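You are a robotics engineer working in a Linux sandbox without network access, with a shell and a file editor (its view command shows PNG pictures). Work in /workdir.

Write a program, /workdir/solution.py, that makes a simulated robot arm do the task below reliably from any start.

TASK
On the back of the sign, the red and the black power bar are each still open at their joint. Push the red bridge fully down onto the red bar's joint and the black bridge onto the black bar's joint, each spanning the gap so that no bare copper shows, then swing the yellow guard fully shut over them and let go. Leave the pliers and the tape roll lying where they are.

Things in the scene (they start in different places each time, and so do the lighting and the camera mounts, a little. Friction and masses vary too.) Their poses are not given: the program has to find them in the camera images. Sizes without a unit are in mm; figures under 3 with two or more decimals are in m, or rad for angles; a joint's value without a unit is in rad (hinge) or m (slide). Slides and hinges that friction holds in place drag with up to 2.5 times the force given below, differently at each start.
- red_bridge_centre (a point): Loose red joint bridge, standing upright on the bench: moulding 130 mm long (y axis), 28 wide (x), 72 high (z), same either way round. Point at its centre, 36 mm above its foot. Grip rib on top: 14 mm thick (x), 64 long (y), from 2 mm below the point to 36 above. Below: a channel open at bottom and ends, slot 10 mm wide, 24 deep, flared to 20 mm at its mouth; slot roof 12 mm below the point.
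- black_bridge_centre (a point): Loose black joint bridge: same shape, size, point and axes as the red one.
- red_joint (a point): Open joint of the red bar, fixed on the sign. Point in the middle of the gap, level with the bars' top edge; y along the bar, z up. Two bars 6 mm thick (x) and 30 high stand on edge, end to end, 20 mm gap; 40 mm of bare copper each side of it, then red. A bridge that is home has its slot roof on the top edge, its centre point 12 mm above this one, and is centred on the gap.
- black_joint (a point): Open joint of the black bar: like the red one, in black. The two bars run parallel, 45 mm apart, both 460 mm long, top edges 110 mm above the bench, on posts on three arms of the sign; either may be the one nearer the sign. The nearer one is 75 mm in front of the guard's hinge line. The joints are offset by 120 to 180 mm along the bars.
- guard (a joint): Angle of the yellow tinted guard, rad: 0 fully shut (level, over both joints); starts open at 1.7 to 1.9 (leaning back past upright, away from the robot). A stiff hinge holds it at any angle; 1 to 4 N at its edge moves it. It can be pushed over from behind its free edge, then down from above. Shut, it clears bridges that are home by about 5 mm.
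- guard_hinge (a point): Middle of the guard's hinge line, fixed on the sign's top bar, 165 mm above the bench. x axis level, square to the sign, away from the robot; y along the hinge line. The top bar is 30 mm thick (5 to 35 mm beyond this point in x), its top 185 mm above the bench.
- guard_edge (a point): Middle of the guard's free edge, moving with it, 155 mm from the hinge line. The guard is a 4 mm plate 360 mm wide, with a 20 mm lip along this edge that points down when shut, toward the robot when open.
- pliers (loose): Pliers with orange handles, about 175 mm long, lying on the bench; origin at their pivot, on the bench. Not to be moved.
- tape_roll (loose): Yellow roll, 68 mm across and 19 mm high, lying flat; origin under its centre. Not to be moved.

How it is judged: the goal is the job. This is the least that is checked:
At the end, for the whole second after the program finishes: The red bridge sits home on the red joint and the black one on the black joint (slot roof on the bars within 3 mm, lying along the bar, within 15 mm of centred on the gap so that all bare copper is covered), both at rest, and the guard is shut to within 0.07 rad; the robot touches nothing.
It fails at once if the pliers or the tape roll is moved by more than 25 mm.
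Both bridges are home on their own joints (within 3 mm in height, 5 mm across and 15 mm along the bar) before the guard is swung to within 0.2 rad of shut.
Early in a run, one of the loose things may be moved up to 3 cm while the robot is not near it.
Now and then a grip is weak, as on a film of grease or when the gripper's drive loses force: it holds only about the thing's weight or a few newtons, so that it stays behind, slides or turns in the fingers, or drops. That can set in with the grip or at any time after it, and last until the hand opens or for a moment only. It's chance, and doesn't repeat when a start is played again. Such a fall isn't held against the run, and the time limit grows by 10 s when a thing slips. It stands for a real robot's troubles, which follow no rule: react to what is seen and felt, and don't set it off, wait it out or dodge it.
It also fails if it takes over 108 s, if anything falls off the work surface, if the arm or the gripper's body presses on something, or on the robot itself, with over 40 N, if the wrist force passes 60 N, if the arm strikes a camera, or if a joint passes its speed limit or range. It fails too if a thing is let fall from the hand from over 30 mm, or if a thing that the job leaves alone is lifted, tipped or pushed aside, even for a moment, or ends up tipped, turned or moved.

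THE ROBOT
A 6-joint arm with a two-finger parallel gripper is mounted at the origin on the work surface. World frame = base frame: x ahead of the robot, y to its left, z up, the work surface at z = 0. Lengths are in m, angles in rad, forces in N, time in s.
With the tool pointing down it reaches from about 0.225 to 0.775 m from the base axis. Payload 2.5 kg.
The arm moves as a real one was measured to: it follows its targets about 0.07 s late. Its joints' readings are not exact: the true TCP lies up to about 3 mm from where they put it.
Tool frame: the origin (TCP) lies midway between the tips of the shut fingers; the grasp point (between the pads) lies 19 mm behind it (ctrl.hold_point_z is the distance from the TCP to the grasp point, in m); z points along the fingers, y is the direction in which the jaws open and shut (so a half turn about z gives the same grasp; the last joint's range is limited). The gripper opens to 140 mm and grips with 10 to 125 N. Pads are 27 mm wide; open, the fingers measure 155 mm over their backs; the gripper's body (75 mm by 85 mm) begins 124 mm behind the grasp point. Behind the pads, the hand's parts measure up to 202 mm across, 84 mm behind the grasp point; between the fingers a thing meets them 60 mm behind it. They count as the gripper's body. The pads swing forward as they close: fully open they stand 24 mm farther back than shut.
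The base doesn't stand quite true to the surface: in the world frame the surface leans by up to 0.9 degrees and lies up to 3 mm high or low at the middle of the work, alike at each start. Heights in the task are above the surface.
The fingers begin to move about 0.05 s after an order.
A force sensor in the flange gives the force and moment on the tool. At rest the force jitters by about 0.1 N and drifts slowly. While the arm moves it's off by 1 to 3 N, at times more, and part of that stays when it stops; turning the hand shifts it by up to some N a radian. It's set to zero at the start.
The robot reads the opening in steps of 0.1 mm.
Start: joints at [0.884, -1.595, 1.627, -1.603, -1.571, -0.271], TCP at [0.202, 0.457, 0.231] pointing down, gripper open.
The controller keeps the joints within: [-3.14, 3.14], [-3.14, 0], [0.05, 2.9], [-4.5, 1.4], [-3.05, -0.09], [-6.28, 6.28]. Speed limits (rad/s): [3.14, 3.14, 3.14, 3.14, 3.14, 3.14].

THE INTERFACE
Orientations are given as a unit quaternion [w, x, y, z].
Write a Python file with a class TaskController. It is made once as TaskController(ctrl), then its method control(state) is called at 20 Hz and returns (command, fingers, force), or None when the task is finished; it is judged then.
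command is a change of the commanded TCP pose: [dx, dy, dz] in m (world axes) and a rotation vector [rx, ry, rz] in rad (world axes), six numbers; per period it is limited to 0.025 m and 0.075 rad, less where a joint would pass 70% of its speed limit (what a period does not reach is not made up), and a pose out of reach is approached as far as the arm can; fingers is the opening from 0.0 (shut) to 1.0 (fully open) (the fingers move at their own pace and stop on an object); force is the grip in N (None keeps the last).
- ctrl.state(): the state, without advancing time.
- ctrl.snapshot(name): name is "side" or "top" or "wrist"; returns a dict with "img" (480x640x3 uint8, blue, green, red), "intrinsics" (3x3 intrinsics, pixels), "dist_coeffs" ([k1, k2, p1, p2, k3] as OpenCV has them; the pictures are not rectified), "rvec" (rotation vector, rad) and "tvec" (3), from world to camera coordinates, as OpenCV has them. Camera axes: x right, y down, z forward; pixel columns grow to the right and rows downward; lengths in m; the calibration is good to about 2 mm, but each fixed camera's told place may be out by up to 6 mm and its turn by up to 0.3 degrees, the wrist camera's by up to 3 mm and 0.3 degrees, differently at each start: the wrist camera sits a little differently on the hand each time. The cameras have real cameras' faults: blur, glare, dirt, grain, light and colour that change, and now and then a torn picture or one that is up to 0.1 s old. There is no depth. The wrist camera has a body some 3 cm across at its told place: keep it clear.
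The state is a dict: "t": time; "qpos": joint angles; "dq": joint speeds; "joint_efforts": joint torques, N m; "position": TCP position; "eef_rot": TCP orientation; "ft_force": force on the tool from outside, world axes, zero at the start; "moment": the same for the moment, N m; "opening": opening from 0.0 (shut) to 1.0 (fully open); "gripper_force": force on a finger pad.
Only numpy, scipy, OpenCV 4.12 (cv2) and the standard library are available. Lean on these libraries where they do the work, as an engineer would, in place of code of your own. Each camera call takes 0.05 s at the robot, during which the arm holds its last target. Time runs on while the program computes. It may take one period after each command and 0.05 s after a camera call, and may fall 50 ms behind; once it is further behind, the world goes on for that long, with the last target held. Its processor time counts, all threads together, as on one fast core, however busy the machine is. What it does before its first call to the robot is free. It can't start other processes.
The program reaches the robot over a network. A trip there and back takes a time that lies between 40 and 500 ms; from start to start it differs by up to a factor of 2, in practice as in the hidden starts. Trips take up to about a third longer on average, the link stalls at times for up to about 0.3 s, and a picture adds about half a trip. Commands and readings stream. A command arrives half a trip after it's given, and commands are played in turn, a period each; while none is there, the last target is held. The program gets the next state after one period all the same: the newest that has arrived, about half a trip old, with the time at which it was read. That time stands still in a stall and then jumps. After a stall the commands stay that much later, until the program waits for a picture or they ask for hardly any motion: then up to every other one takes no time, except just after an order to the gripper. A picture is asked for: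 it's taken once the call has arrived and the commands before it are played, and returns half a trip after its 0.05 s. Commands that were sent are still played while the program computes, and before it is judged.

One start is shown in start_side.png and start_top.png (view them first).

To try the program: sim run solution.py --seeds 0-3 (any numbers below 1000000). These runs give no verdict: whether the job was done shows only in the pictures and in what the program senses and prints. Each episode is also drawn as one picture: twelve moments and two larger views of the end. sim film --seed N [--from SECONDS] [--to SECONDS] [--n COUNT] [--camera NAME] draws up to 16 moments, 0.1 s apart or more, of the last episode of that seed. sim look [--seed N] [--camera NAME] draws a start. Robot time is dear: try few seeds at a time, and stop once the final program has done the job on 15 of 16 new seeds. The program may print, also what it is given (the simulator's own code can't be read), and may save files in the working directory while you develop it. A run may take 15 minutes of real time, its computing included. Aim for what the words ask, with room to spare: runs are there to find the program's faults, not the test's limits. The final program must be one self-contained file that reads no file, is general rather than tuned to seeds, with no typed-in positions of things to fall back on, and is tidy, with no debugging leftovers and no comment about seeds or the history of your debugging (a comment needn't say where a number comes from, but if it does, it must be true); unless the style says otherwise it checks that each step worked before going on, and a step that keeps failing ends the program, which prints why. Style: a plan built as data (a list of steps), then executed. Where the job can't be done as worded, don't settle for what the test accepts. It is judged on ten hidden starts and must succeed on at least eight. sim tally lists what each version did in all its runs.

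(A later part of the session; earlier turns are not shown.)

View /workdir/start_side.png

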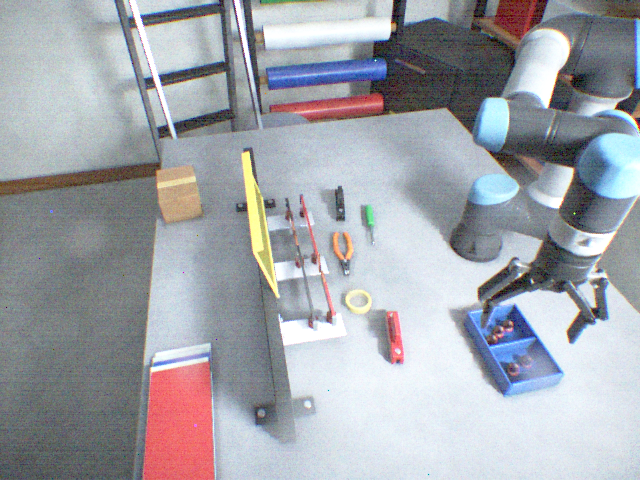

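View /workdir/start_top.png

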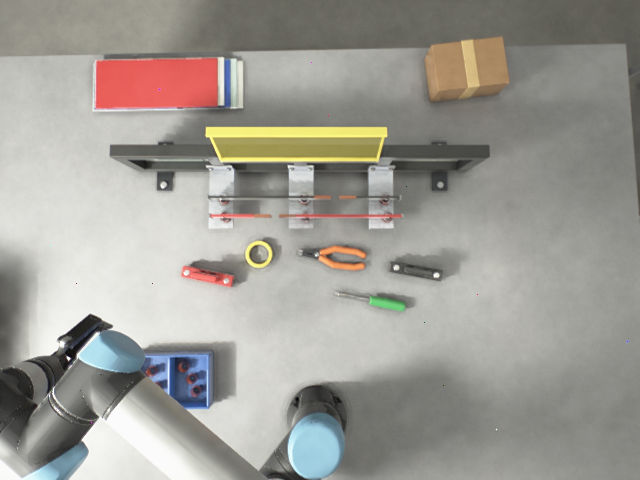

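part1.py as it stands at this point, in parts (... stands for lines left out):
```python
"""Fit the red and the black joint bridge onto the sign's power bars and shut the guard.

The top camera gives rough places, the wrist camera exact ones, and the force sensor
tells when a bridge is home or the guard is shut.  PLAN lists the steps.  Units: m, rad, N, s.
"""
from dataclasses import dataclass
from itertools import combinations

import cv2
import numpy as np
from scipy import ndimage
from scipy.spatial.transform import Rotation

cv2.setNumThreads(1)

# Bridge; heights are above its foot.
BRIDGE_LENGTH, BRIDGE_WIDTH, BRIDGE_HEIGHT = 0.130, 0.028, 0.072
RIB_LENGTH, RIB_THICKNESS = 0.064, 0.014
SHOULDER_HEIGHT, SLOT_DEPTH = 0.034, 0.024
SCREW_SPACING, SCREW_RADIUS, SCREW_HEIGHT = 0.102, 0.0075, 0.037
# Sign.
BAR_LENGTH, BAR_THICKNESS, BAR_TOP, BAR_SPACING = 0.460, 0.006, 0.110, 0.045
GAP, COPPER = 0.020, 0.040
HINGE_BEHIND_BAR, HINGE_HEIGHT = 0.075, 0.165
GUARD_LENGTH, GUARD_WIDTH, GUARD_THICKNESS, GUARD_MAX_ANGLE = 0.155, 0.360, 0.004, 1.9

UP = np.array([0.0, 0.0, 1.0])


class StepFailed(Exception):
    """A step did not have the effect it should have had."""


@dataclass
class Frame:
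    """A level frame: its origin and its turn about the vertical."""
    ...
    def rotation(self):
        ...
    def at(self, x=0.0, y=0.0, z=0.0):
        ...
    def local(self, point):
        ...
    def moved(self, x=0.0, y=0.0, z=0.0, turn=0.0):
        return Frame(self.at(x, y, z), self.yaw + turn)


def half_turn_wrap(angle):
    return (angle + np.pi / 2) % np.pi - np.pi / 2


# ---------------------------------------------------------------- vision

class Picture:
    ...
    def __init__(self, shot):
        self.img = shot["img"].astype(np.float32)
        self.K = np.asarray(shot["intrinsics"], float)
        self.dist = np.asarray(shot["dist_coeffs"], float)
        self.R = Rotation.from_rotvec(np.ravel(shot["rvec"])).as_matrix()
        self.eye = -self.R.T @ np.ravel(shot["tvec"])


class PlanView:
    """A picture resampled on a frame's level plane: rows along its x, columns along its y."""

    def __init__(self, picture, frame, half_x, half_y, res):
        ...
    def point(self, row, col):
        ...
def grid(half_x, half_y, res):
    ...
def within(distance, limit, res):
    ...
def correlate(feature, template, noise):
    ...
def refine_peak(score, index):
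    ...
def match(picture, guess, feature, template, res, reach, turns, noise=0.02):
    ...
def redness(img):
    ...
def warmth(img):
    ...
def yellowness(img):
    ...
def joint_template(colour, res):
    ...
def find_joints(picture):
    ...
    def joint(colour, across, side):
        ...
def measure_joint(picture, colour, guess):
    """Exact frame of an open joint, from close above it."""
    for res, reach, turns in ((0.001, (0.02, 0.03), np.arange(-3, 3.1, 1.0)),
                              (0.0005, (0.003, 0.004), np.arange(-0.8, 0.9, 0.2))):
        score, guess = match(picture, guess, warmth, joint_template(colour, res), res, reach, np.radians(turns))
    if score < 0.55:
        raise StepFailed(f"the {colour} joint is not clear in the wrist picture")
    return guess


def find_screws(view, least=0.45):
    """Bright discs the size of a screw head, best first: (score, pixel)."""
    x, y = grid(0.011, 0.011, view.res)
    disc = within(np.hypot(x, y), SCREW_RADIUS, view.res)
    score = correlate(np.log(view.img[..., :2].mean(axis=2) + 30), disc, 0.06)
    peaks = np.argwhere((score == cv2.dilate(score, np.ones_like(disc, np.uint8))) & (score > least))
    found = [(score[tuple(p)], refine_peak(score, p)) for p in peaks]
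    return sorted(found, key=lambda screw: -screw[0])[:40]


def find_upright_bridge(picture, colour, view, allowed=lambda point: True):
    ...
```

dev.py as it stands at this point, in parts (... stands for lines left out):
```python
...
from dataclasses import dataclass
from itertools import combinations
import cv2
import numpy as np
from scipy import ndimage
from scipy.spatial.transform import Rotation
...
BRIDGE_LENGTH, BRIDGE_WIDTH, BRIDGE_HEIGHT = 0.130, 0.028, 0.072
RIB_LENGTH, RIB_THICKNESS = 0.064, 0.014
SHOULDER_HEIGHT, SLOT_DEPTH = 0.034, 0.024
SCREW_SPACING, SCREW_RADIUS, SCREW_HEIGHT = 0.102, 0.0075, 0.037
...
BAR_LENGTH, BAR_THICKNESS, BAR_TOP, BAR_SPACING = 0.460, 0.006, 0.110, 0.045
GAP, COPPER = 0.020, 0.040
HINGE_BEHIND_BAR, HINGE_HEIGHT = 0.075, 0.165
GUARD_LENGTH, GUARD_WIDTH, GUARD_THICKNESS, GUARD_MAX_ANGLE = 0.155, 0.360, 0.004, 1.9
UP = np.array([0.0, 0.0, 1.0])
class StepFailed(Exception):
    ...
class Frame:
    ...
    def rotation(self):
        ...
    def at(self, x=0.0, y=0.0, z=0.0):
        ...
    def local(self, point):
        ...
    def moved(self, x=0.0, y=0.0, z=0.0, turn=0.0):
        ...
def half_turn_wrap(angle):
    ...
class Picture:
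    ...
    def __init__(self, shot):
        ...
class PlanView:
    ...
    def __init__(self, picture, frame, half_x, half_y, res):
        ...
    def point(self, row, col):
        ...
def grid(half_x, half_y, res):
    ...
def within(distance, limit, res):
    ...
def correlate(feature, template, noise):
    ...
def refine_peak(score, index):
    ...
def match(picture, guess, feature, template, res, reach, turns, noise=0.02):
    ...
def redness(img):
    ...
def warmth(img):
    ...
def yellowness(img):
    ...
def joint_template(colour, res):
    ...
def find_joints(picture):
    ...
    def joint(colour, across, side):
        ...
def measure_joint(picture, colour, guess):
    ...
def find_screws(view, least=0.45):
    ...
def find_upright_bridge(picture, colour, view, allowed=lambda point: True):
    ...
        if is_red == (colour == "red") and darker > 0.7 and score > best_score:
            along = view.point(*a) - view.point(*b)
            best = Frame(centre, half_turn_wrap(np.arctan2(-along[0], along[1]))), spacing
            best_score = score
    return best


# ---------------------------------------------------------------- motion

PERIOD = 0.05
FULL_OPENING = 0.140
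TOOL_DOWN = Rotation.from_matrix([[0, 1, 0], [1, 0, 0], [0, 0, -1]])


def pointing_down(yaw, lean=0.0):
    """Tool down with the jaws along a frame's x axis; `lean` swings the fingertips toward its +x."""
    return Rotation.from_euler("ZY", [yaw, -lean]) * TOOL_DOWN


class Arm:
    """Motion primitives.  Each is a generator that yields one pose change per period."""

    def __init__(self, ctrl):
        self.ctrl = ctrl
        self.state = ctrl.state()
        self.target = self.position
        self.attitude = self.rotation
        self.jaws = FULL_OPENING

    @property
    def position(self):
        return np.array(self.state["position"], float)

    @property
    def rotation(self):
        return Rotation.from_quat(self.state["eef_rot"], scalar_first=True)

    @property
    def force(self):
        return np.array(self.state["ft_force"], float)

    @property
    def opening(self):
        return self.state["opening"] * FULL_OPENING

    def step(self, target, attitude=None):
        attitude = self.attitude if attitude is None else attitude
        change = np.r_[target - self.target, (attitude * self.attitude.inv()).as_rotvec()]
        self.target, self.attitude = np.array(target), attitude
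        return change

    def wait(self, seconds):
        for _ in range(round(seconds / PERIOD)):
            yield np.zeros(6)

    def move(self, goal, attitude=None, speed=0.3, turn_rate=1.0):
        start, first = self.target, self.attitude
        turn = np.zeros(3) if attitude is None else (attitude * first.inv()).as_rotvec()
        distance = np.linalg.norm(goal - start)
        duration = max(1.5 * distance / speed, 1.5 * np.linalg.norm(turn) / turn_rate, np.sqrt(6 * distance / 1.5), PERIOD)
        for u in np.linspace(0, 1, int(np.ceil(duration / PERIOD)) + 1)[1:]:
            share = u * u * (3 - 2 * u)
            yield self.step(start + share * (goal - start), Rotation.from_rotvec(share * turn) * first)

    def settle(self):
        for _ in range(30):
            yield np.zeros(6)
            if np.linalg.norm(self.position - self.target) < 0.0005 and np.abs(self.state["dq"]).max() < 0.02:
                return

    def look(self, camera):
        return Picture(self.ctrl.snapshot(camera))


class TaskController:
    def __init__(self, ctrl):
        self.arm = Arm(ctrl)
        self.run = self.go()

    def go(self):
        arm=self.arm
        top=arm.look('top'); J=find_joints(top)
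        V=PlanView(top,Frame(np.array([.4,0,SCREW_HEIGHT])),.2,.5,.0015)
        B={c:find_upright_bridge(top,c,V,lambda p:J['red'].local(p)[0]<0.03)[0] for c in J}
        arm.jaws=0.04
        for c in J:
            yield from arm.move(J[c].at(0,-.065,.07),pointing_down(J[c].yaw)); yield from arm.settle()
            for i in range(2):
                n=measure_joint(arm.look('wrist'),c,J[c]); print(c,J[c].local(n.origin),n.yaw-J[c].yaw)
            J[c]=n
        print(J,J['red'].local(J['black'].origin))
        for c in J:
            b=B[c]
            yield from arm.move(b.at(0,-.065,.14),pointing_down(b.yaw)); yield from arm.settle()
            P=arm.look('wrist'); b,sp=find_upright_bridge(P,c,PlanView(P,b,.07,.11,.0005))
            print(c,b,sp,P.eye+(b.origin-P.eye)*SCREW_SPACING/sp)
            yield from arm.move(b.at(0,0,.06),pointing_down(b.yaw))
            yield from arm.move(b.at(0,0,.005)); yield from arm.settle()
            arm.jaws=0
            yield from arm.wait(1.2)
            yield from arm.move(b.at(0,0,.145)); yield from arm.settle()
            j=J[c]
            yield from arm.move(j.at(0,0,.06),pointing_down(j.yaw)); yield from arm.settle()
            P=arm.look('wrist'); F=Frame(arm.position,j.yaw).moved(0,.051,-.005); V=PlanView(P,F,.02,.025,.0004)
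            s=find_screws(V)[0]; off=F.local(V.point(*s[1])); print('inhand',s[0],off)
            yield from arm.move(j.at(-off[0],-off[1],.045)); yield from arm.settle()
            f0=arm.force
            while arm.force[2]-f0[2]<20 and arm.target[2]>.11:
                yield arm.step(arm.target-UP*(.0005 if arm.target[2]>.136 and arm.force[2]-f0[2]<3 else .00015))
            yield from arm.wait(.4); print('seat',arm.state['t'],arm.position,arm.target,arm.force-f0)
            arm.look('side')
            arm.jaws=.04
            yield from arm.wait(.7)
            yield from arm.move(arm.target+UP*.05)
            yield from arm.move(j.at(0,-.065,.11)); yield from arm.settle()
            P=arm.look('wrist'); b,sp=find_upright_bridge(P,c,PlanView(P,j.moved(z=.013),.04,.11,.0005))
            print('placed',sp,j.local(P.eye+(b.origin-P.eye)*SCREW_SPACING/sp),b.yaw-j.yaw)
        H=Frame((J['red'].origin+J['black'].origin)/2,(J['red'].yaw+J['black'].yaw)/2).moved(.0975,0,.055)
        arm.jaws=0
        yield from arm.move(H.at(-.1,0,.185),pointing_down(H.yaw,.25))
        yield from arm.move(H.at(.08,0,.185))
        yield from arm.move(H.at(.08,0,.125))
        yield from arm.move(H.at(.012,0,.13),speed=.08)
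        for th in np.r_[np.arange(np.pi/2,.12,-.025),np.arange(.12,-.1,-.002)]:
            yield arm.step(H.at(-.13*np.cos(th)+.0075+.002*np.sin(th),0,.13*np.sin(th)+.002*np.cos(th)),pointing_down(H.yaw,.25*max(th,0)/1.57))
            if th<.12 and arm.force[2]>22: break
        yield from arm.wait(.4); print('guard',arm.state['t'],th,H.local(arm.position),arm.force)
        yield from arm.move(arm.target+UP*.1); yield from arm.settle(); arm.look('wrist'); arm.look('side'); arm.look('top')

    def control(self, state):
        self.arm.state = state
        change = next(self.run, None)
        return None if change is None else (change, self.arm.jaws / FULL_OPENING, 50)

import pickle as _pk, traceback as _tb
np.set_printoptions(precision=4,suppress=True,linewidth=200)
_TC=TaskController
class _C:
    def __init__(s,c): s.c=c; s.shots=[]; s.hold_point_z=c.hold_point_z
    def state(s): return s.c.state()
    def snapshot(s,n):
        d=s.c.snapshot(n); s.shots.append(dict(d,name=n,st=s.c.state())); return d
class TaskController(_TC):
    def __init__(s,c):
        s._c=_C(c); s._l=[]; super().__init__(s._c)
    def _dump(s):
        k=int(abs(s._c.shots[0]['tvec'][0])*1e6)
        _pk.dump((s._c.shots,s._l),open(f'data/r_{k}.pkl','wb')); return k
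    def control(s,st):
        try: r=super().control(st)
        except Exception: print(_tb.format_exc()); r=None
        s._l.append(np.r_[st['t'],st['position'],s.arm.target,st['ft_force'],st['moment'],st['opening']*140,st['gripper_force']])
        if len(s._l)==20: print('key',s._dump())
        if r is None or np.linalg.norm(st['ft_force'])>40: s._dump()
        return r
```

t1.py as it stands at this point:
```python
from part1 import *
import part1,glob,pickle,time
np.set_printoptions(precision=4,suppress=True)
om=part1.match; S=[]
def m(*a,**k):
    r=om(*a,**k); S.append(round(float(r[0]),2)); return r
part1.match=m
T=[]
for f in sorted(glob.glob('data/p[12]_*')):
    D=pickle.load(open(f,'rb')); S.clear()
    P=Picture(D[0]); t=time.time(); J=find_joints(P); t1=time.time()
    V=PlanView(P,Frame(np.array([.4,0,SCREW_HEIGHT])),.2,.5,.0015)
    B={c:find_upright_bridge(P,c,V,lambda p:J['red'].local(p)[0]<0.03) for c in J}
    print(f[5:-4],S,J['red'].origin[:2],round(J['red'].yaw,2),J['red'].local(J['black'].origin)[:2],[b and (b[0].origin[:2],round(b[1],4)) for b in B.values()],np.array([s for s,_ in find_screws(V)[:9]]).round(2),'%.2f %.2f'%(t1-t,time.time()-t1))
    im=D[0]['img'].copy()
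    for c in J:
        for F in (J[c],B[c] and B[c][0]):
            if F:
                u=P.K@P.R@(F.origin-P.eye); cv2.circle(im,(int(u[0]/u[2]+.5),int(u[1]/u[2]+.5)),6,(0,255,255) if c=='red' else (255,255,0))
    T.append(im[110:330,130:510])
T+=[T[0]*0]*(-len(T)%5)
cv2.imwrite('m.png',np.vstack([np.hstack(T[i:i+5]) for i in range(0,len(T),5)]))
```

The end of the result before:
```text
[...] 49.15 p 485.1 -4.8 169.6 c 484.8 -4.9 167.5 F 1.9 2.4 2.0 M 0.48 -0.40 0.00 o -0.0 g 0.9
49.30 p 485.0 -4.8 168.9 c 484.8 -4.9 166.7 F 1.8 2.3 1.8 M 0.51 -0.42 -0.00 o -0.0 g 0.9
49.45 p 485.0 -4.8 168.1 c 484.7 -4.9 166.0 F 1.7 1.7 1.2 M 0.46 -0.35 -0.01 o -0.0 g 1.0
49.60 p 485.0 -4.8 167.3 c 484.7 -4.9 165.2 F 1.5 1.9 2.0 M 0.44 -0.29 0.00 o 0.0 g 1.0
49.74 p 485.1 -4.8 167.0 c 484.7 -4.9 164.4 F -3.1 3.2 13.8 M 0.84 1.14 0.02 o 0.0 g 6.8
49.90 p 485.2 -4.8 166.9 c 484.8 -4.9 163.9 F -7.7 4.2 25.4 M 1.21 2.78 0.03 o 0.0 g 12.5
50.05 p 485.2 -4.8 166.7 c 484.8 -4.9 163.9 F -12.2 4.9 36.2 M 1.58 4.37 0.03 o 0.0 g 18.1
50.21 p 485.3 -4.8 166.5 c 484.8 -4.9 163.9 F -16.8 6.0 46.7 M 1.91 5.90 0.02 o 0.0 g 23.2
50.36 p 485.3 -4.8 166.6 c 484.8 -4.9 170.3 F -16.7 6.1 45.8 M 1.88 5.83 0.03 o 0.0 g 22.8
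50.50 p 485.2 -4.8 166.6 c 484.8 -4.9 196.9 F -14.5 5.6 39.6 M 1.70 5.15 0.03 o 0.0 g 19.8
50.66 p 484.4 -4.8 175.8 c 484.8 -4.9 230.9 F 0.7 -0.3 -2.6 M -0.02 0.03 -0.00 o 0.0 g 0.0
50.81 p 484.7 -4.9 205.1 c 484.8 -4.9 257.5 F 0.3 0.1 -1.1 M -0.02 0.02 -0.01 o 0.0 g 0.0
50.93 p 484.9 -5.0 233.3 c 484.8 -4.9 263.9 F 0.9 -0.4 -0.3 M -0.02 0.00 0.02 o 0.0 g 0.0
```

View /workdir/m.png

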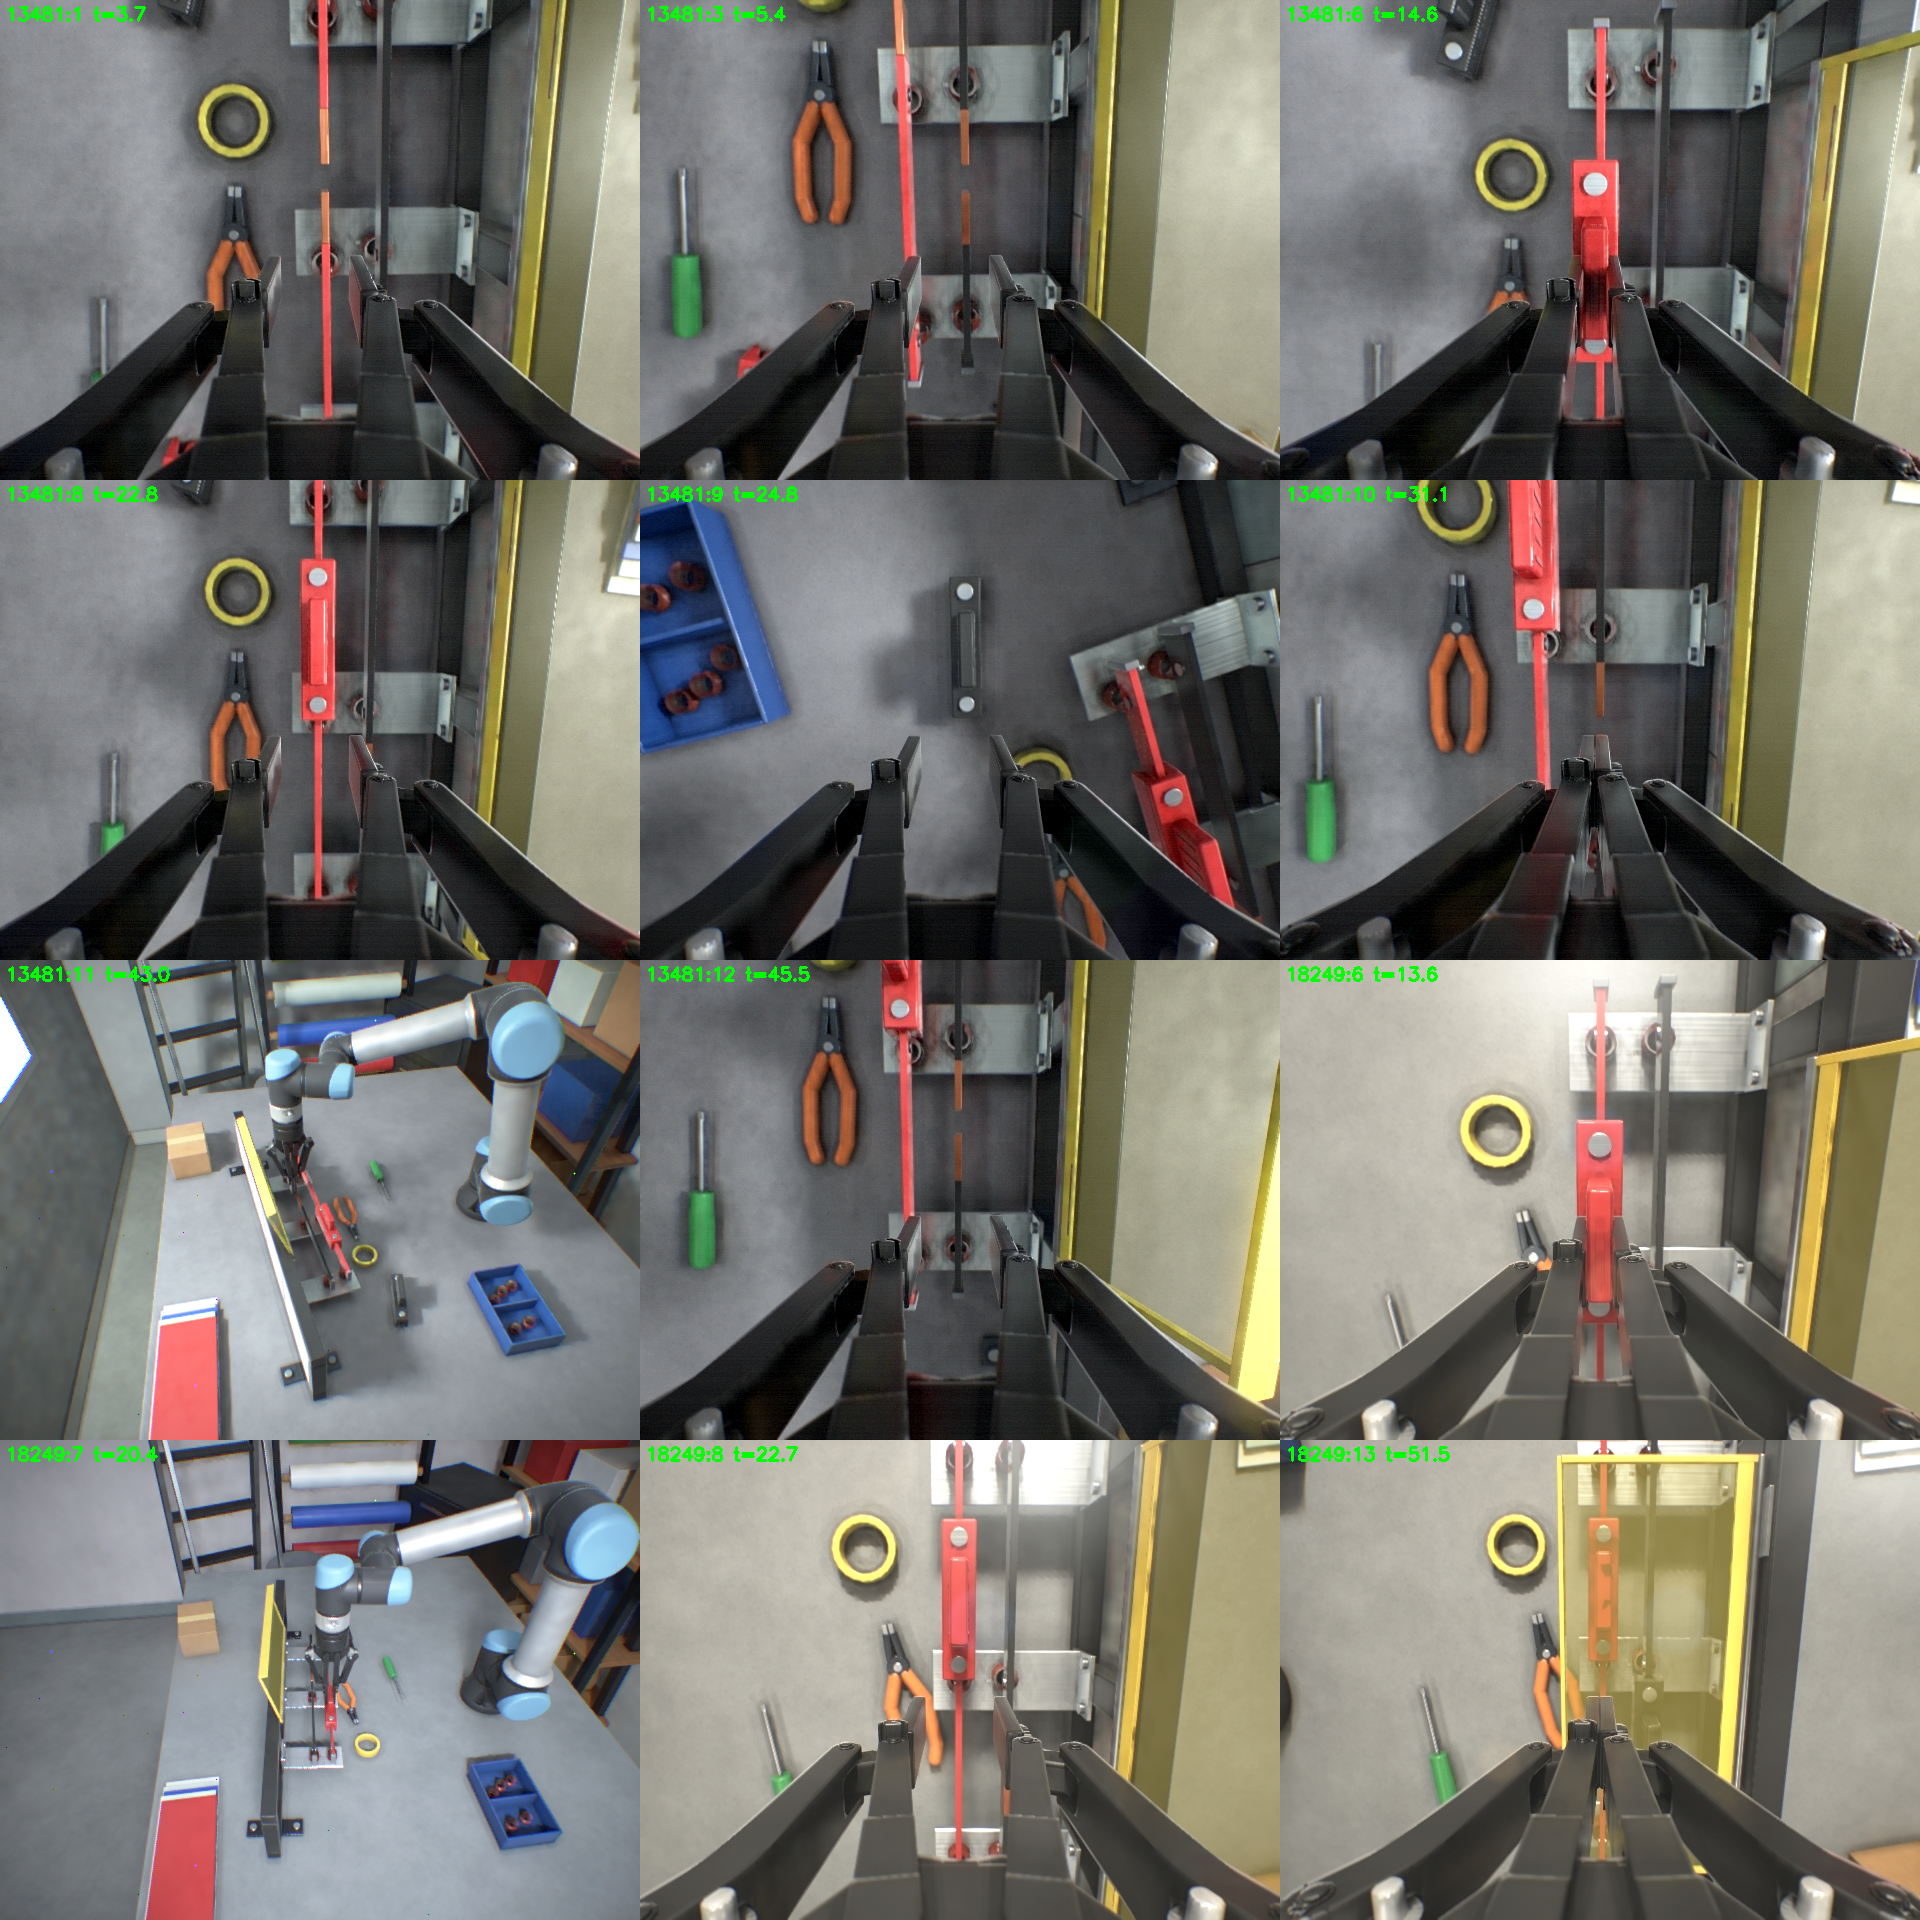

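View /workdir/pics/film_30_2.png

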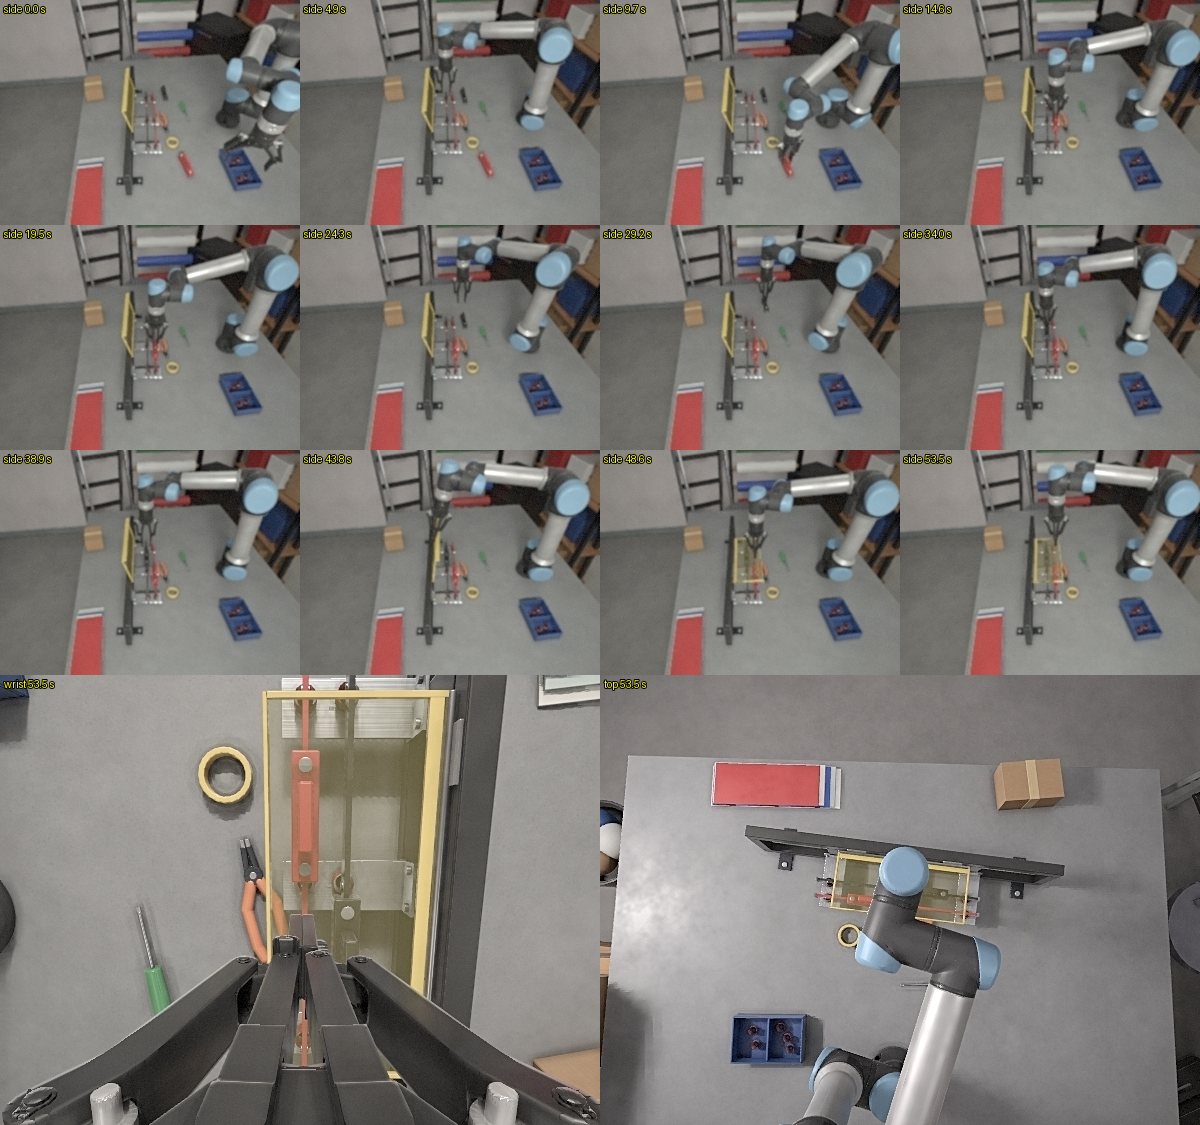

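```bash
cd /workdir; cat > t2.py <<'E'
from part1 import *
import pickle
np.set_printoptions(precision=4,suppress=True)
for k in (13481,18249):
    S,L=pickle.load(open(f'data/r_{k}.pkl','rb'))
    J=find_joints(Picture(S[0]))
    res=.001; x,y=grid(.012,.26,res); T=within(x,.003,res)*within(y,.23,res)
    print('top',np.degrees(match(Picture(S[0]),J['red'].moved(0,-.07),warmth,T,res,(.005,.03),np.radians(np.arange(-2,2,.1)))[1].yaw))
    F={}
    for i,c in ((1,'red'),(3,'black')):
        P=Picture(S[i]); g=measure_joint(P,c,J[c].moved(turn=.007))
        s,F[c]=match(P,g,warmth,joint_template(c,.00025),.00025,(.002,.003),np.radians(np.arange(-2,2,.05)))
        print(c,np.degrees(g.yaw),s,np.degrees(F[c].yaw),F[c].origin)
    d=F['black'].origin-F['red'].origin
    print('from positions',np.degrees(np.arctan2(d[1],d[0])+np.arccos(.045/np.linalg.norm(d))))
for k in (13481,18249,5588):
    D=pickle.load(open(f'data/p1_{k}.pkl','rb')); J=find_joints(Picture(D[0]))
    # tape roll centre from two hand places
    for i in (3,4):
        V=PlanView(Picture(D[i]),Frame(np.array([.41,.14,.019])),.07,.07,.0005)
        x,y=grid(.04,.04,.0005); r=np.hypot(x,y); sc=correlate(yellowness(V.img),within(r-.029,.005,.0005),.02)
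        print(k,i,V.point(*np.unravel_index(sc.argmax(),sc.shape)),sc.max())
E
python3 t2.py
```

```text
top 6.600000000000001
red 8.001070456591576 0.911695 8.051070456591578 [0.4916 0.0849 0.11  ]
black 8.001070456591576 0.9132759 7.9510704565915775 [ 0.5521 -0.0475  0.11  ]
from positions 6.557465056663504
top -6.299999999999999
red -4.9989295434084235 0.8713462 -4.948929543408422 [0.4953 0.069  0.11  ]
black -4.9989295434084235 0.9059873 -4.998929543408423 [ 0.524  -0.0833  0.11  ]
from positions -6.189492811978739
13481 3 [0.4035 0.1315 0.019 ] 0.7941078
13481 4 [0.4005 0.1245 0.019 ] 0.9227899
18249 3 [0.4055 0.14   0.019 ] 0.78909403
18249 4 [0.4025 0.132  0.019 ] 0.9217312
5588 3 [0.4045 0.1425 0.019 ] 0.79267955
5588 4 [0.4005 0.135  0.019 ] 0.9268797
```

```bash
cd /workdir; python3 - <<'E'
s=open('part1.py').read()
s=s.replace("from scipy import ndimage\n","")
s=s.replace('''        self.eye = -self.R.T @ np.ravel(shot["tvec"])
''','''        self.eye = -self.R.T @ np.ravel(shot["tvec"])

    def turn(self, pivot, rotation):
        """Correct the camera's pose by a rotation about a point."""
        self.eye = pivot + rotation.apply(self.eye - pivot)
        self.R = self.R @ rotation.inv().as_matrix()
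''')
s=s.replace('''    """Exact frame of an open joint, from close above it."""''','''    """Exact frame of an open joint from close above it, or None."""''')
s=s.replace('''    if score < 0.55:
        raise StepFailed(f"the {colour} joint is not clear in the wrist picture")
    return guess
''','''    return guess if score > 0.55 else None
''')
s=s[:s.index("def find_screws")]
s+='''def find_screws(view, colour):
    """Discs like the screw heads on a bridge of this colour, best first: (score, pixel)."""
    x, y = grid(0.011, 0.011, view.res)
    disc = within(np.hypot(x, y), SCREW_RADIUS, view.res)
    if colour == "red":
        score = correlate(-warmth(view.img), disc, 0.025)
    else:
        score = correlate(np.log(view.img.mean(axis=2) + 30), disc, 0.05)
    peaks = np.argwhere((score == cv2.dilate(score, np.ones_like(disc, np.uint8))) & (score > 0.5))
    found = [(score[tuple(peak)], refine_peak(score, peak)) for peak in peaks]
    return sorted(found, key=lambda screw: -screw[0])[:30]


def is_moulding(view, a, b, colour):
    """Whether two screw heads (pixels) have a bridge of this colour between and around them."""
    angles = np.linspace(0, 2 * np.pi, 12, endpoint=False)
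    ring = 0.011 / view.res * np.column_stack([np.cos(angles), np.sin(angles)])
    places = np.vstack([a, b, a + ring, b + ring, np.linspace(a, b, 21)[3:-3]])
    samples = cv2.remap(cv2.blur(view.img, (3, 3)), places[None, :, ::-1].astype(np.float32), None,
                        cv2.INTER_LINEAR, borderMode=cv2.BORDER_REPLICATE)[0]
    heads, body = samples[:2], samples[2:]
    red = redness(body) > redness(heads).mean() + 0.12
    dark = body.mean(axis=1) < 0.9 * heads.mean()
    return np.mean(red if colour == "red" else dark & ~red) > 0.8


def find_upright_bridge(view, colour, allowed=lambda point: True):
    """A standing bridge on the view's plane: (frame midway between its screws, scale), or None."""
    best, best_score = None, 1.3
    for (score_a, a), (score_b, b) in combinations(find_screws(view, colour), 2):
        scale = np.linalg.norm(a - b) * view.res / SCREW_SPACING
        if score_a + score_b < best_score or abs(scale - 1) > 0.08:
            continue
        centre, along = view.point(*(a + b) / 2), view.point(*a) - view.point(*b)
        if allowed(centre) and is_moulding(view, a, b, colour):
            best = Frame(centre, half_turn_wrap(np.arctan2(-along[0], along[1]))), scale
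            best_score = score_a + score_b
    return best


def measure_bridge(picture, colour, guess):
    """Exact frame of a bridge standing on the bench or on a bar, or None.

    The apparent spacing of its screw heads gives its height.
    """
    for height in (SCREW_HEIGHT, HOME_HEIGHT):
        found = find_upright_bridge(PlanView(picture, guess.level(height), 0.11, 0.15, 0.0006), colour)
        if found:
            frame, scale = found
            return Frame(picture.eye + (frame.origin - picture.eye) / scale, frame.yaw)
    return None


def sideways_offset(picture, colour, expected):
    """How far across its length a held bridge appears from where it is expected (0 if unclear)."""
    view = PlanView(picture, expected.moved(y=SCREW_SPACING / 2), 0.02, 0.025, 0.0005)
    for score, pixel in find_screws(view, colour):
        offset = expected.local(view.point(*pixel))[0]
        if score > 0.7 and abs(offset) < 0.006:
            return offset
    return 0.0


def guard_looks_shut(picture, hinge):
    """Whether the guard's yellow free edge shows where it lies when shut."""
    res = 0.001
    x, y = grid(0.012, 0.04, res)
    edge = within(x - 0.012, 0.012, res)
    score, _ = match(picture, hinge.moved(-GUARD_LENGTH, 0.09), yellowness, edge, res, (0.008, 0.01), [0.0])
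    return score > 0.4
'''
s=s.replace('''        return Frame(self.at(x, y, z), self.yaw + turn)
''','''        return Frame(self.at(x, y, z), self.yaw + turn)

    def level(self, height):
        return Frame(at_height(self.origin, height), self.yaw)


def at_height(point, height):
    return np.array([point[0], point[1], height])
''')
a=s.index("# Bridge; heights"); b=s.index("class StepFailed")
s=s[:a]+'''# Bridge.  Its frame lies midway between its two screw heads, with y along its length.
BRIDGE_LENGTH, RIB_THICKNESS, SLOT_DEPTH = 0.130, 0.014, 0.024
SCREW_SPACING, SCREW_RADIUS, SCREW_HEIGHT = 0.102, 0.0075, 0.037

# Sign.
BAR_LENGTH, BAR_THICKNESS, BAR_TOP, BAR_SPACING = 0.460, 0.006, 0.110, 0.045
GAP, COPPER = 0.020, 0.040
HINGE_BEHIND_BAR, HINGE_HEIGHT = 0.075, 0.165
GUARD_LENGTH, GUARD_THICKNESS, GUARD_MAX_ANGLE = 0.155, 0.004, 1.9
HOME_HEIGHT = BAR_TOP - SLOT_DEPTH + SCREW_HEIGHT   # of the frame of a bridge that is home

# Robot.
PERIOD = 0.05
FULL_OPENING, FINGER_THICKNESS = 0.140, 0.0075
CAMERA_OFFSET = 0.065       # of the wrist camera from the tool's axis
TOOL_DOWN = Rotation.from_matrix([[0, 1, 0], [1, 0, 0], [0, 0, -1]])
UP = np.array([0.0, 0.0, 1.0])

# Way of working.
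GRIP_FORCE = 50.0
READY_OPENING = 0.034
GRIP_RISE = 0.004           # fingertips above the bridge's frame
LOOK_RISE = 0.090           # fingertips above what the wrist camera measures
TRAVEL_HEIGHT = 0.185       # fingertips; a carried bridge clears the bars even if it has slid down
PUSH_RADIUS = 0.130         # from the hinge to where the fingertips push the guard
HOME_TOLERANCE = np.array([0.004, 0.007, 0.008])    # across, along, height (the bench is not quite level)
ATTEMPTS = 5


'''+s[b:]
s+='''

# ---------------------------------------------------------------- motion

class Arm:
    """Motion primitives.  Those that take time are generators of one pose change per period."""

    def __init__(self, ctrl):
        self.ctrl = ctrl
        self.state = ctrl.state()
        self.target, self.attitude = self.position, self.rotation
        self.jaws = FULL_OPENING
        self.twist = 0.0    # the hand's turn about the vertical as read, less the true one

    @property
    def position(self):
        return np.array(self.state["position"], float)

    @property
    def rotation(self):
        return Rotation.from_quat(self.state["eef_rot"], scalar_first=True)

    @property
    def force(self):
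        return np.array(self.state["ft_force"], float)

    @property
    def opening(self):
        return self.state["opening"] * FULL_OPENING

    @property
    def holding(self):
        return self.jaws == 0 and self.opening > RIB_THICKNESS / 2

    def pointing_down(self, yaw, lean=0.0):
        """Tool down with the jaws along a frame's x; `lean` swings the fingertips toward its +x."""
        return Rotation.from_euler("ZYZ", [yaw, -lean, self.twist]) * TOOL_DOWN

    def look(self, camera):
        picture = Picture(self.ctrl.snapshot(camera))
        if camera == "wrist":
            picture.turn(self.target, Rotation.from_rotvec(self.twist * self.attitude.apply(UP)))
        return picture

    def measure(self, find):
        """A frame on which two wrist pictures agree, or None; one alone may be torn or stale."""
        seen = []
        for count in range(4):
            frame = find(self.look("wrist"))
            if frame is None:
                if count and not seen:
                    break
            elif any(np.linalg.norm(frame.origin - other.origin) < 0.0015 and abs(frame.yaw - other.yaw) < 0.015
                     for other in seen):
                return frame
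            else:
                seen.append(frame)
        return None

    def step(self, target, attitude=None):
        """The pose change that makes this the commanded pose."""
        attitude = self.attitude if attitude is None else attitude
        change = np.r_[target - self.target, (attitude * self.attitude.inv()).as_rotvec()]
        self.target, self.attitude = target, attitude
        return change

    def wait_until(self, condition, timeout):
        for _ in range(round(timeout / PERIOD)):
            yield np.zeros(6)
            if condition():
                return True
        return False

    def move(self, goal, attitude=None, speed=0.4, acceleration=1.5, turn_rate=1.2):
        """A straight move that starts and ends smoothly."""
        start, first = self.target, self.attitude
        turn = np.zeros(3) if attitude is None else (attitude * first.inv()).as_rotvec()
        distance, angle = np.linalg.norm(goal - start), np.linalg.norm(turn)
        duration = max(1.5 * distance / speed, 1.5 * angle / turn_rate, np.sqrt(6 * distance / acceleration))
        for share in smooth_shares(duration):
            yield self.step(start + share * (goal - start), Rotation.from_rotvec(share * turn) * first)

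    def settle(self):
        """Wait until the arm is at rest on its target."""
        def arrived():
            return np.linalg.norm(self.position - self.target) < 0.0006 and np.abs(self.state["dq"]).max() < 0.02

        if not (yield from self.wait_until(arrived, 2.0)):
            missed = np.linalg.norm(self.position - self.target)
            self.target, self.attitude = self.position, self.rotation
            if missed > 0.003:
                raise StepFailed(f"the arm stopped {missed * 1000:.0f} mm from its target")

    def rise(self, **pace):
        yield from self.move(at_height(self.target, max(self.target[2], TRAVEL_HEIGHT)), **pace)

    def travel(self, goal, attitude):
        """Up, across and down to a pose, ending at rest."""
        yield from self.rise()
        yield from self.move(at_height(goal, max(goal[2], TRAVEL_HEIGHT)), attitude)
        yield from self.move(goal)
        yield from self.settle()

    def open(self, width=READY_OPENING):
        self.jaws = width
        if not (yield from self.wait_until(lambda: self.opening > width - 0.003, 2.5)):
            raise StepFailed("the fingers do not open")

    def close(self):
        """Close the fingers; tells whether they grip firmly."""
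        self.jaws = 0.0
        return (yield from self.wait_until(lambda: self.state["gripper_force"] > 0.7 * GRIP_FORCE, 1.5))

    def press(self, expected, force, unloaded, give=np.zeros(3)):
        """Lower the tool onto a stop near the height `expected`; returns the stop's height.

        The target never leads the measured height by more than about 2 mm, which bounds the
        force however late the readings are.  The tool yields to side forces along `give`.
        """
        for _ in range(round(15 / PERIOD)):
            load, height = self.force - unloaded, self.position[2]
            side = load @ give
            if load[2] > max(force, 1.5 * abs(side)):
                return height
            if height < expected - 0.010:
                raise StepFailed("nothing to press on at the expected height")
            lead = 0.0025 if height > expected + 0.005 else 0.0020
            lower = np.clip(height - lead, self.target[2] - 0.0005, self.target[2])
            aside = 0.00012 * np.sign(side) * (abs(side) > 3.0) * give
            yield self.step(at_height(self.target + aside, lower))
        raise StepFailed("the tool is stuck on its way down")

    def while_holding(self, motion):
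        """Run a motion, but break it off if the fingers lose what they hold."""
        for change in motion:
            yield change
            if not self.holding:
                raise StepFailed("the bridge slipped out of the fingers")


def smooth_shares(duration):
    """Share of a motion done after each period, starting and ending at rest."""
    u = np.linspace(0, 1, int(np.ceil(duration / PERIOD)) + 1)[1:]
    return u * u * (3 - 2 * u)


# ---------------------------------------------------------------- the steps

class Fitter:
    """The steps of the job, and what they have found out so far."""

    def __init__(self, arm):
        self.arm = arm
        self.parking = arm.target, arm.attitude     # clear of the top camera's view
        self.joints = {}        # colour -> frame
        self.bridges = {}       # colour -> frame where it was last seen or held
        self.hinge = None
        self.finished = set()   # jobs whose remaining steps are not needed

    def view_from_above(self, frame):
        self.arm.jaws = READY_OPENING
        yield from self.arm.travel(frame.at(0, -CAMERA_OFFSET, LOOK_RISE), self.arm.pointing_down(frame.yaw))

    def set_joints(self, places):
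        """Take the bars' direction, and the hinge, from the places of the two joints."""
        left, right = sorted(places.values(), key=lambda frame: -frame.origin[1])
        span = (left.origin - right.origin)[:2]
        across = np.copysign(BAR_SPACING, right.local(left.origin)[0])
        if not 0.11 < np.linalg.norm(span) < 0.20:
            raise StepFailed("the joints found are not as far apart as they should be")
        yaw = np.arctan2(span[1], span[0]) - np.arccos(across / np.linalg.norm(span))
        if max(abs(yaw - left.yaw), abs(yaw - right.yaw)) > 0.06:
            raise StepFailed("the joints found do not lie on two parallel bars")
        self.joints = {colour: Frame(frame.origin, yaw) for colour, frame in places.items()}
        middle = Frame((left.origin + right.origin) / 2, yaw)
        self.hinge = middle.moved(BAR_SPACING / 2 + HINGE_BEHIND_BAR).level(HINGE_HEIGHT)

    def spot_bridge(self, picture, colour):
        """Rough frame of a standing bridge in a top picture, or None."""
        view = PlanView(picture, self.hinge.moved(-0.22).level(SCREW_HEIGHT), 0.25, 0.58, 0.0015)
        found = find_upright_bridge(view, colour, lambda point: self.hinge.local(point)[0] < -0.04)
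        if not found:
            return None
        frame, ray = found[0], found[0].origin - picture.eye
        raised = Frame(picture.eye + ray * (HOME_HEIGHT - picture.eye[2]) / ray[2], frame.yaw)
        return raised if self.over_bar(colour, raised.origin) else frame

    def over_bar(self, colour, point):
        return abs(self.joints[colour].local(point)[0]) < 0.015 and abs(self.hinge.local(point)[1]) < BAR_LENGTH / 2

    def is_home(self, colour):
        home, bridge = self.joints[colour].level(HOME_HEIGHT), self.bridges[colour]
        return np.all(np.abs(home.local(bridge.origin)) < HOME_TOLERANCE) and abs(bridge.yaw - home.yaw) < 0.05

    def inspect_bridge(self, colour):
        """Measure a bridge near its last known place, from a second viewpoint if need be."""
        guess = self.bridges[colour]
        for viewpoint in (guess, guess.moved(-0.02, -0.03)):
            yield from self.view_from_above(viewpoint)
            found = self.arm.measure(lambda picture: measure_bridge(picture, colour, guess))
            if found:
                self.bridges[colour] = found
                return True
        return False

    def survey(self):
        yield from self.arm.travel(*self.parking)
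        picture = self.arm.look("top")
        self.set_joints(find_joints(picture))
        for colour in self.joints:
            self.bridges[colour] = self.spot_bridge(picture, colour)
            if not self.bridges[colour]:
                raise StepFailed(f"the {colour} bridge is not to be seen")

    def measure_joints(self):
        """Measure both joints, and from them the error in the hand's turn."""
        arm, seen, pivots, shift = self.arm, {}, {}, np.zeros(3)
        # The outer joint comes first: what it shows of the top camera's error keeps the hand off the guard.
        for colour, rough in sorted(self.joints.items(), key=lambda item: self.hinge.local(item[1].origin)[0]):
            guess = Frame(rough.origin + shift, rough.yaw)
            yield from self.view_from_above(guess)
            seen[colour] = arm.measure(lambda picture: measure_joint(picture, colour, guess))
            if not seen[colour]:
                raise StepFailed(f"the {colour} joint is not clear in the wrist picture")
            pivots[colour], shift = arm.target, seen[colour].origin - rough.origin
        self.set_joints(seen)
        twist = np.mean([frame.yaw for frame in seen.values()]) - self.hinge.yaw
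        arm.twist += twist
        self.set_joints({colour: Frame(Frame(pivots[colour], -twist).at(*(frame.origin - pivots[colour])),
                                       frame.yaw - twist) for colour, frame in seen.items()})

    def locate(self, colour):
        if self.arm.holding:
            return
        if not (yield from self.inspect_bridge(colour)):
            yield from self.arm.travel(*self.parking)
            spotted = self.spot_bridge(self.arm.look("top"), colour)
            if not spotted:
                raise StepFailed("the bridge is not to be seen standing anywhere")
            self.bridges[colour] = spotted
            if not (yield from self.inspect_bridge(colour)):
                raise StepFailed("the bridge is not clear in the wrist picture")
        if self.is_home(colour):
            self.finished.add(colour)

    def grip(self, colour):
        arm, bridge = self.arm, self.bridges[colour]
        if arm.holding:
            return
        yield from arm.move(bridge.at(z=0.06), arm.pointing_down(bridge.yaw))
        yield from arm.move(bridge.at(z=GRIP_RISE), speed=0.12)
        yield from arm.settle()
        firm = yield from arm.close()
        width = arm.opening
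        if not firm or abs(width - RIB_THICKNESS) > 0.005:
            yield from arm.open()
            raise StepFailed(f"no firm grip on the rib (fingers {width * 1000:.0f} mm apart)")

    def carry(self, colour):
        """Round the end of the bars and along its own: a bridge that drops misses the tools."""
        arm, joint = self.arm, self.joints[colour]
        route = [joint.origin]
        if not self.over_bar(colour, arm.target):
            beyond = np.copysign((BAR_LENGTH + BRIDGE_LENGTH) / 2 + 0.01, self.hinge.local(arm.target)[1])
            route.insert(0, self.hinge.at(self.hinge.local(joint.origin)[0], beyond))
        try:
            yield from arm.while_holding(arm.rise(speed=0.25, acceleration=0.8))
            for point in route:
                yield from arm.while_holding(arm.move(at_height(point, TRAVEL_HEIGHT), arm.pointing_down(joint.yaw),
                                                      speed=0.25, acceleration=0.8))
            yield from arm.while_holding(arm.settle())
        finally:
            below = HOME_HEIGHT if self.over_bar(colour, arm.position) else SCREW_HEIGHT
            self.bridges[colour] = Frame(at_height(arm.position, below), joint.yaw)

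    def seat(self, colour):
        arm, joint = self.arm, self.joints[colour]
        # The same camera measured the joint, so lining the two up in it cancels its mounting error.
        offset = sideways_offset(arm.look("wrist"), colour, Frame(arm.target - GRIP_RISE * UP, joint.yaw))
        home = joint.moved(-offset).level(HOME_HEIGHT + GRIP_RISE)
        yield from arm.while_holding(arm.move(home.at(z=SLOT_DEPTH + 0.005), acceleration=0.6))
        yield from arm.while_holding(arm.settle())
        yield from arm.while_holding(arm.press(home.origin[2], 10.0, arm.force, joint.rotation.apply([1, 0, 0])))
        yield from arm.open()

    def check_bridge(self, colour):
        if not (yield from self.inspect_bridge(colour)):
            raise StepFailed("the bridge is not to be seen on its joint")
        error = 1000 * self.joints[colour].level(HOME_HEIGHT).local(self.bridges[colour].origin)
        report = "{:.1f} mm across, {:.1f} mm along, {:.1f} mm up".format(*error)
        if not self.is_home(colour):
            raise StepFailed(f"the bridge is off by {report}")
        print(f"{colour} bridge is home ({report})")

    def shut_guard(self):
        """Reach over the guard, push it over from behind with shut fingers and press it onto its stop."""
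        arm, hinge = self.arm, self.hinge
        lean = 0.25     # keeps the place behind the guard well within reach
        over = GUARD_LENGTH + 0.03
        behind = 0.03 - GUARD_LENGTH * np.cos(GUARD_MAX_ANGLE)

        def pushing(angle):
            back = GUARD_THICKNESS / 2
            place = hinge.at(FINGER_THICKNESS - PUSH_RADIUS * np.cos(angle) + back * np.sin(angle), 0,
                             PUSH_RADIUS * np.sin(angle) + back * np.cos(angle))
            return place, arm.pointing_down(hinge.yaw, lean * angle / (np.pi / 2))

        yield from arm.rise()
        arm.jaws = 0.0
        yield from arm.move(hinge.at(-0.09, 0, over), arm.pointing_down(hinge.yaw, lean))
        yield from arm.move(hinge.at(behind, 0, over), speed=0.3)
        yield from arm.move(hinge.at(behind, 0, PUSH_RADIUS * np.sin(GUARD_MAX_ANGLE)))
        yield from arm.settle()
        unloaded = arm.force
        yield from arm.move(*pushing(np.pi / 2), speed=0.08)
        for share in smooth_shares(3.0):
            yield arm.step(*pushing(np.interp(share, [0, 1], [np.pi / 2, 0.08])))
        shut = HINGE_HEIGHT + GUARD_THICKNESS / 2
        stop = yield from arm.press(shut, 17.0, unloaded)
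        yield from arm.move(arm.target + 0.08 * UP)
        if stop > shut + 0.006:
            raise StepFailed(f"the guard stopped {(stop - shut) * 1000:.0f} mm short")
        print(f"guard is on its stop ({(stop - shut) * 1000:.1f} mm from level)")

    def check_guard(self):
        yield from self.arm.settle()
        if not any(guard_looks_shut(self.arm.look("wrist"), self.hinge) for _ in range(3)):
            raise StepFailed("the guard's edge is not where it lies when shut")


# ---------------------------------------------------------------- the plan

@dataclass(frozen=True)
class Step:
    """One step of a job.  When it fails, the job starts again from its first step."""
    job: str
    action: Callable
    args: tuple = ()


PLAN = [
    Step("sign", Fitter.survey),
    Step("sign", Fitter.measure_joints),
    *(Step(colour, action, (colour,))
      for colour in ("red", "black")
      for action in (Fitter.locate, Fitter.grip, Fitter.carry, Fitter.seat, Fitter.check_bridge)),
    Step("guard", Fitter.shut_guard),
    Step("guard", Fitter.check_guard),
]


def execute(plan, fitter):
    """Run the plan, yielding one pose change per period."""
    for job, group in groupby(plan, key=lambda step: step.job):
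        steps = list(group)
        for _ in range(ATTEMPTS):
            try:
                for step in steps:
                    if job not in fitter.finished:
                        yield from step.action(fitter, *step.args)
                break
            except StepFailed as failure:
                reason = f"{job}, {step.action.__name__}: {failure}"
                print(f"{fitter.arm.state['t']:.1f} s: {reason}")
        else:
            print(f"Stopping after {ATTEMPTS} attempts. {reason}")
            yield from fitter.arm.rise()
            return
    print("Both bridges are home and the guard is shut.")


class TaskController:
    def __init__(self, ctrl):
        self.arm = Arm(ctrl)
        self.changes = execute(PLAN, Fitter(self.arm))

    def control(self, state):
        self.arm.state = state
        change = next(self.changes, None)
        if change is None:
            return None
        return change, self.arm.jaws / FULL_OPENING, GRIP_FORCE
'''
s=s.replace("from itertools import combinations\n","from itertools import combinations, groupby\nfrom typing import Callable\n")
open('solution.py','w').write(s)
E
cat > t3.py <<'E'
from solution import *
import glob,pickle,types,time
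np.set_printoptions(precision=4,suppress=True)
bad=0;n=0
for f in sorted(glob.glob('data/p[12]_*')):
    for d in pickle.load(open(f,'rb'))[:2]:
        F=Fitter(types.SimpleNamespace(target=0,attitude=0)); P=Picture(d); F.set_joints(find_joints(P))
        B=[F.spot_bridge(P,c) for c in ('red','black')]; n+=1
        if not all(b and .33<b.origin[0]<.4 and .24<abs(b.origin[1])<.33 for b in B) or B[0].origin[1]*B[1].origin[1]>0: print(f,B)
print(n)
S,L=pickle.load(open('data/r_18249.pkl','rb'))
t=time.time();print(measure_bridge(Picture(S[8]),'red',Frame(np.array([.495,.07,.1]))),time.time()-t)
E
python3 t3.py; cat solution.py log.py > dev.py; sim run dev.py --seeds 3-6
```

```text
54
Frame(origin=array([0.4956, 0.0679, 0.1208]), yaw=np.float64(-0.08657303671446281)) 0.030333518981933594
seed 3: ran (47.41 s, 0.24 s of it while the program computed)
  peaks (forces smoothed over 0.04 s; joint_speed as a share of its limit): {'wrist_N': 32.07, 'joint_speed': 0.41}
  printed:
    key 5588
    red bridge is home (1.1 mm across, -0.1 mm along, -1.8 mm up)
    black bridge is home (1.0 mm across, -0.7 mm along, 0.8 mm up)
    guard is on its stop (-0.2 mm from level)
    Both bridges are home and the guard is shut.
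seed 4: ran (59.93 s, 0.24 s of it while the program computed)
  peaks (forces smoothed over 0.04 s; joint_speed as a share of its limit): {'wrist_N': 29.58, 'joint_speed': 0.44}
  printed:
    key 7700
    11.4 s: red, carry: the bridge slipped out of the fingers
    27.9 s: red, check_bridge: the bridge is off by 1.3 mm across, -10.8 mm along, -71.8 mm up
    black bridge is home (1.1 mm across, -0.3 mm along, -2.3 mm up)
    guard is on its stop (0.2 mm from level)
    Both bridges are home and the guard is shut.
seed 5: stopped at 40.21 s: the force at the wrist passed 60 N (40.21 s, 0.25 s of it while the program computed)
  peaks (forces smoothed over 0.04 s; joint_speed as a share of its limit): {'wrist_N': 70.43, 'joint_speed': 0.46}
  printed:
    key 551
    red bridge is home (1.2 mm across, 0.5 mm along, -2.2 mm up)
    37.4 s: black, check_bridge: the bridge is off by -9.4 mm across, -13.9 mm along, -76.1 mm up
seed 6: ran (46.3 s, 0.25 s of it while the program computed)
  peaks (forces smoothed over 0.04 s; joint_speed as a share of its limit): {'wrist_N': 30.4, 'joint_speed': 0.41}
  printed:
    key 16048
    red bridge is home (1.6 mm across, -0.4 mm along, -0.5 mm up)
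    black bridge is home (1.1 mm across, -0.2 mm along, 0.6 mm up)
    guard is on its stop (-0.1 mm from level)
    Both bridges are home and the guard is shut.
seed 3 drawn, picture: /workdir/pics/film_34_3.png
seed 4 drawn, picture: /workdir/pics/film_34_4.png
seed 5 drawn, picture: /workdir/pics/film_34_5.png
seed 6 drawn, picture: /workdir/pics/film_34_6.png
4 run
```

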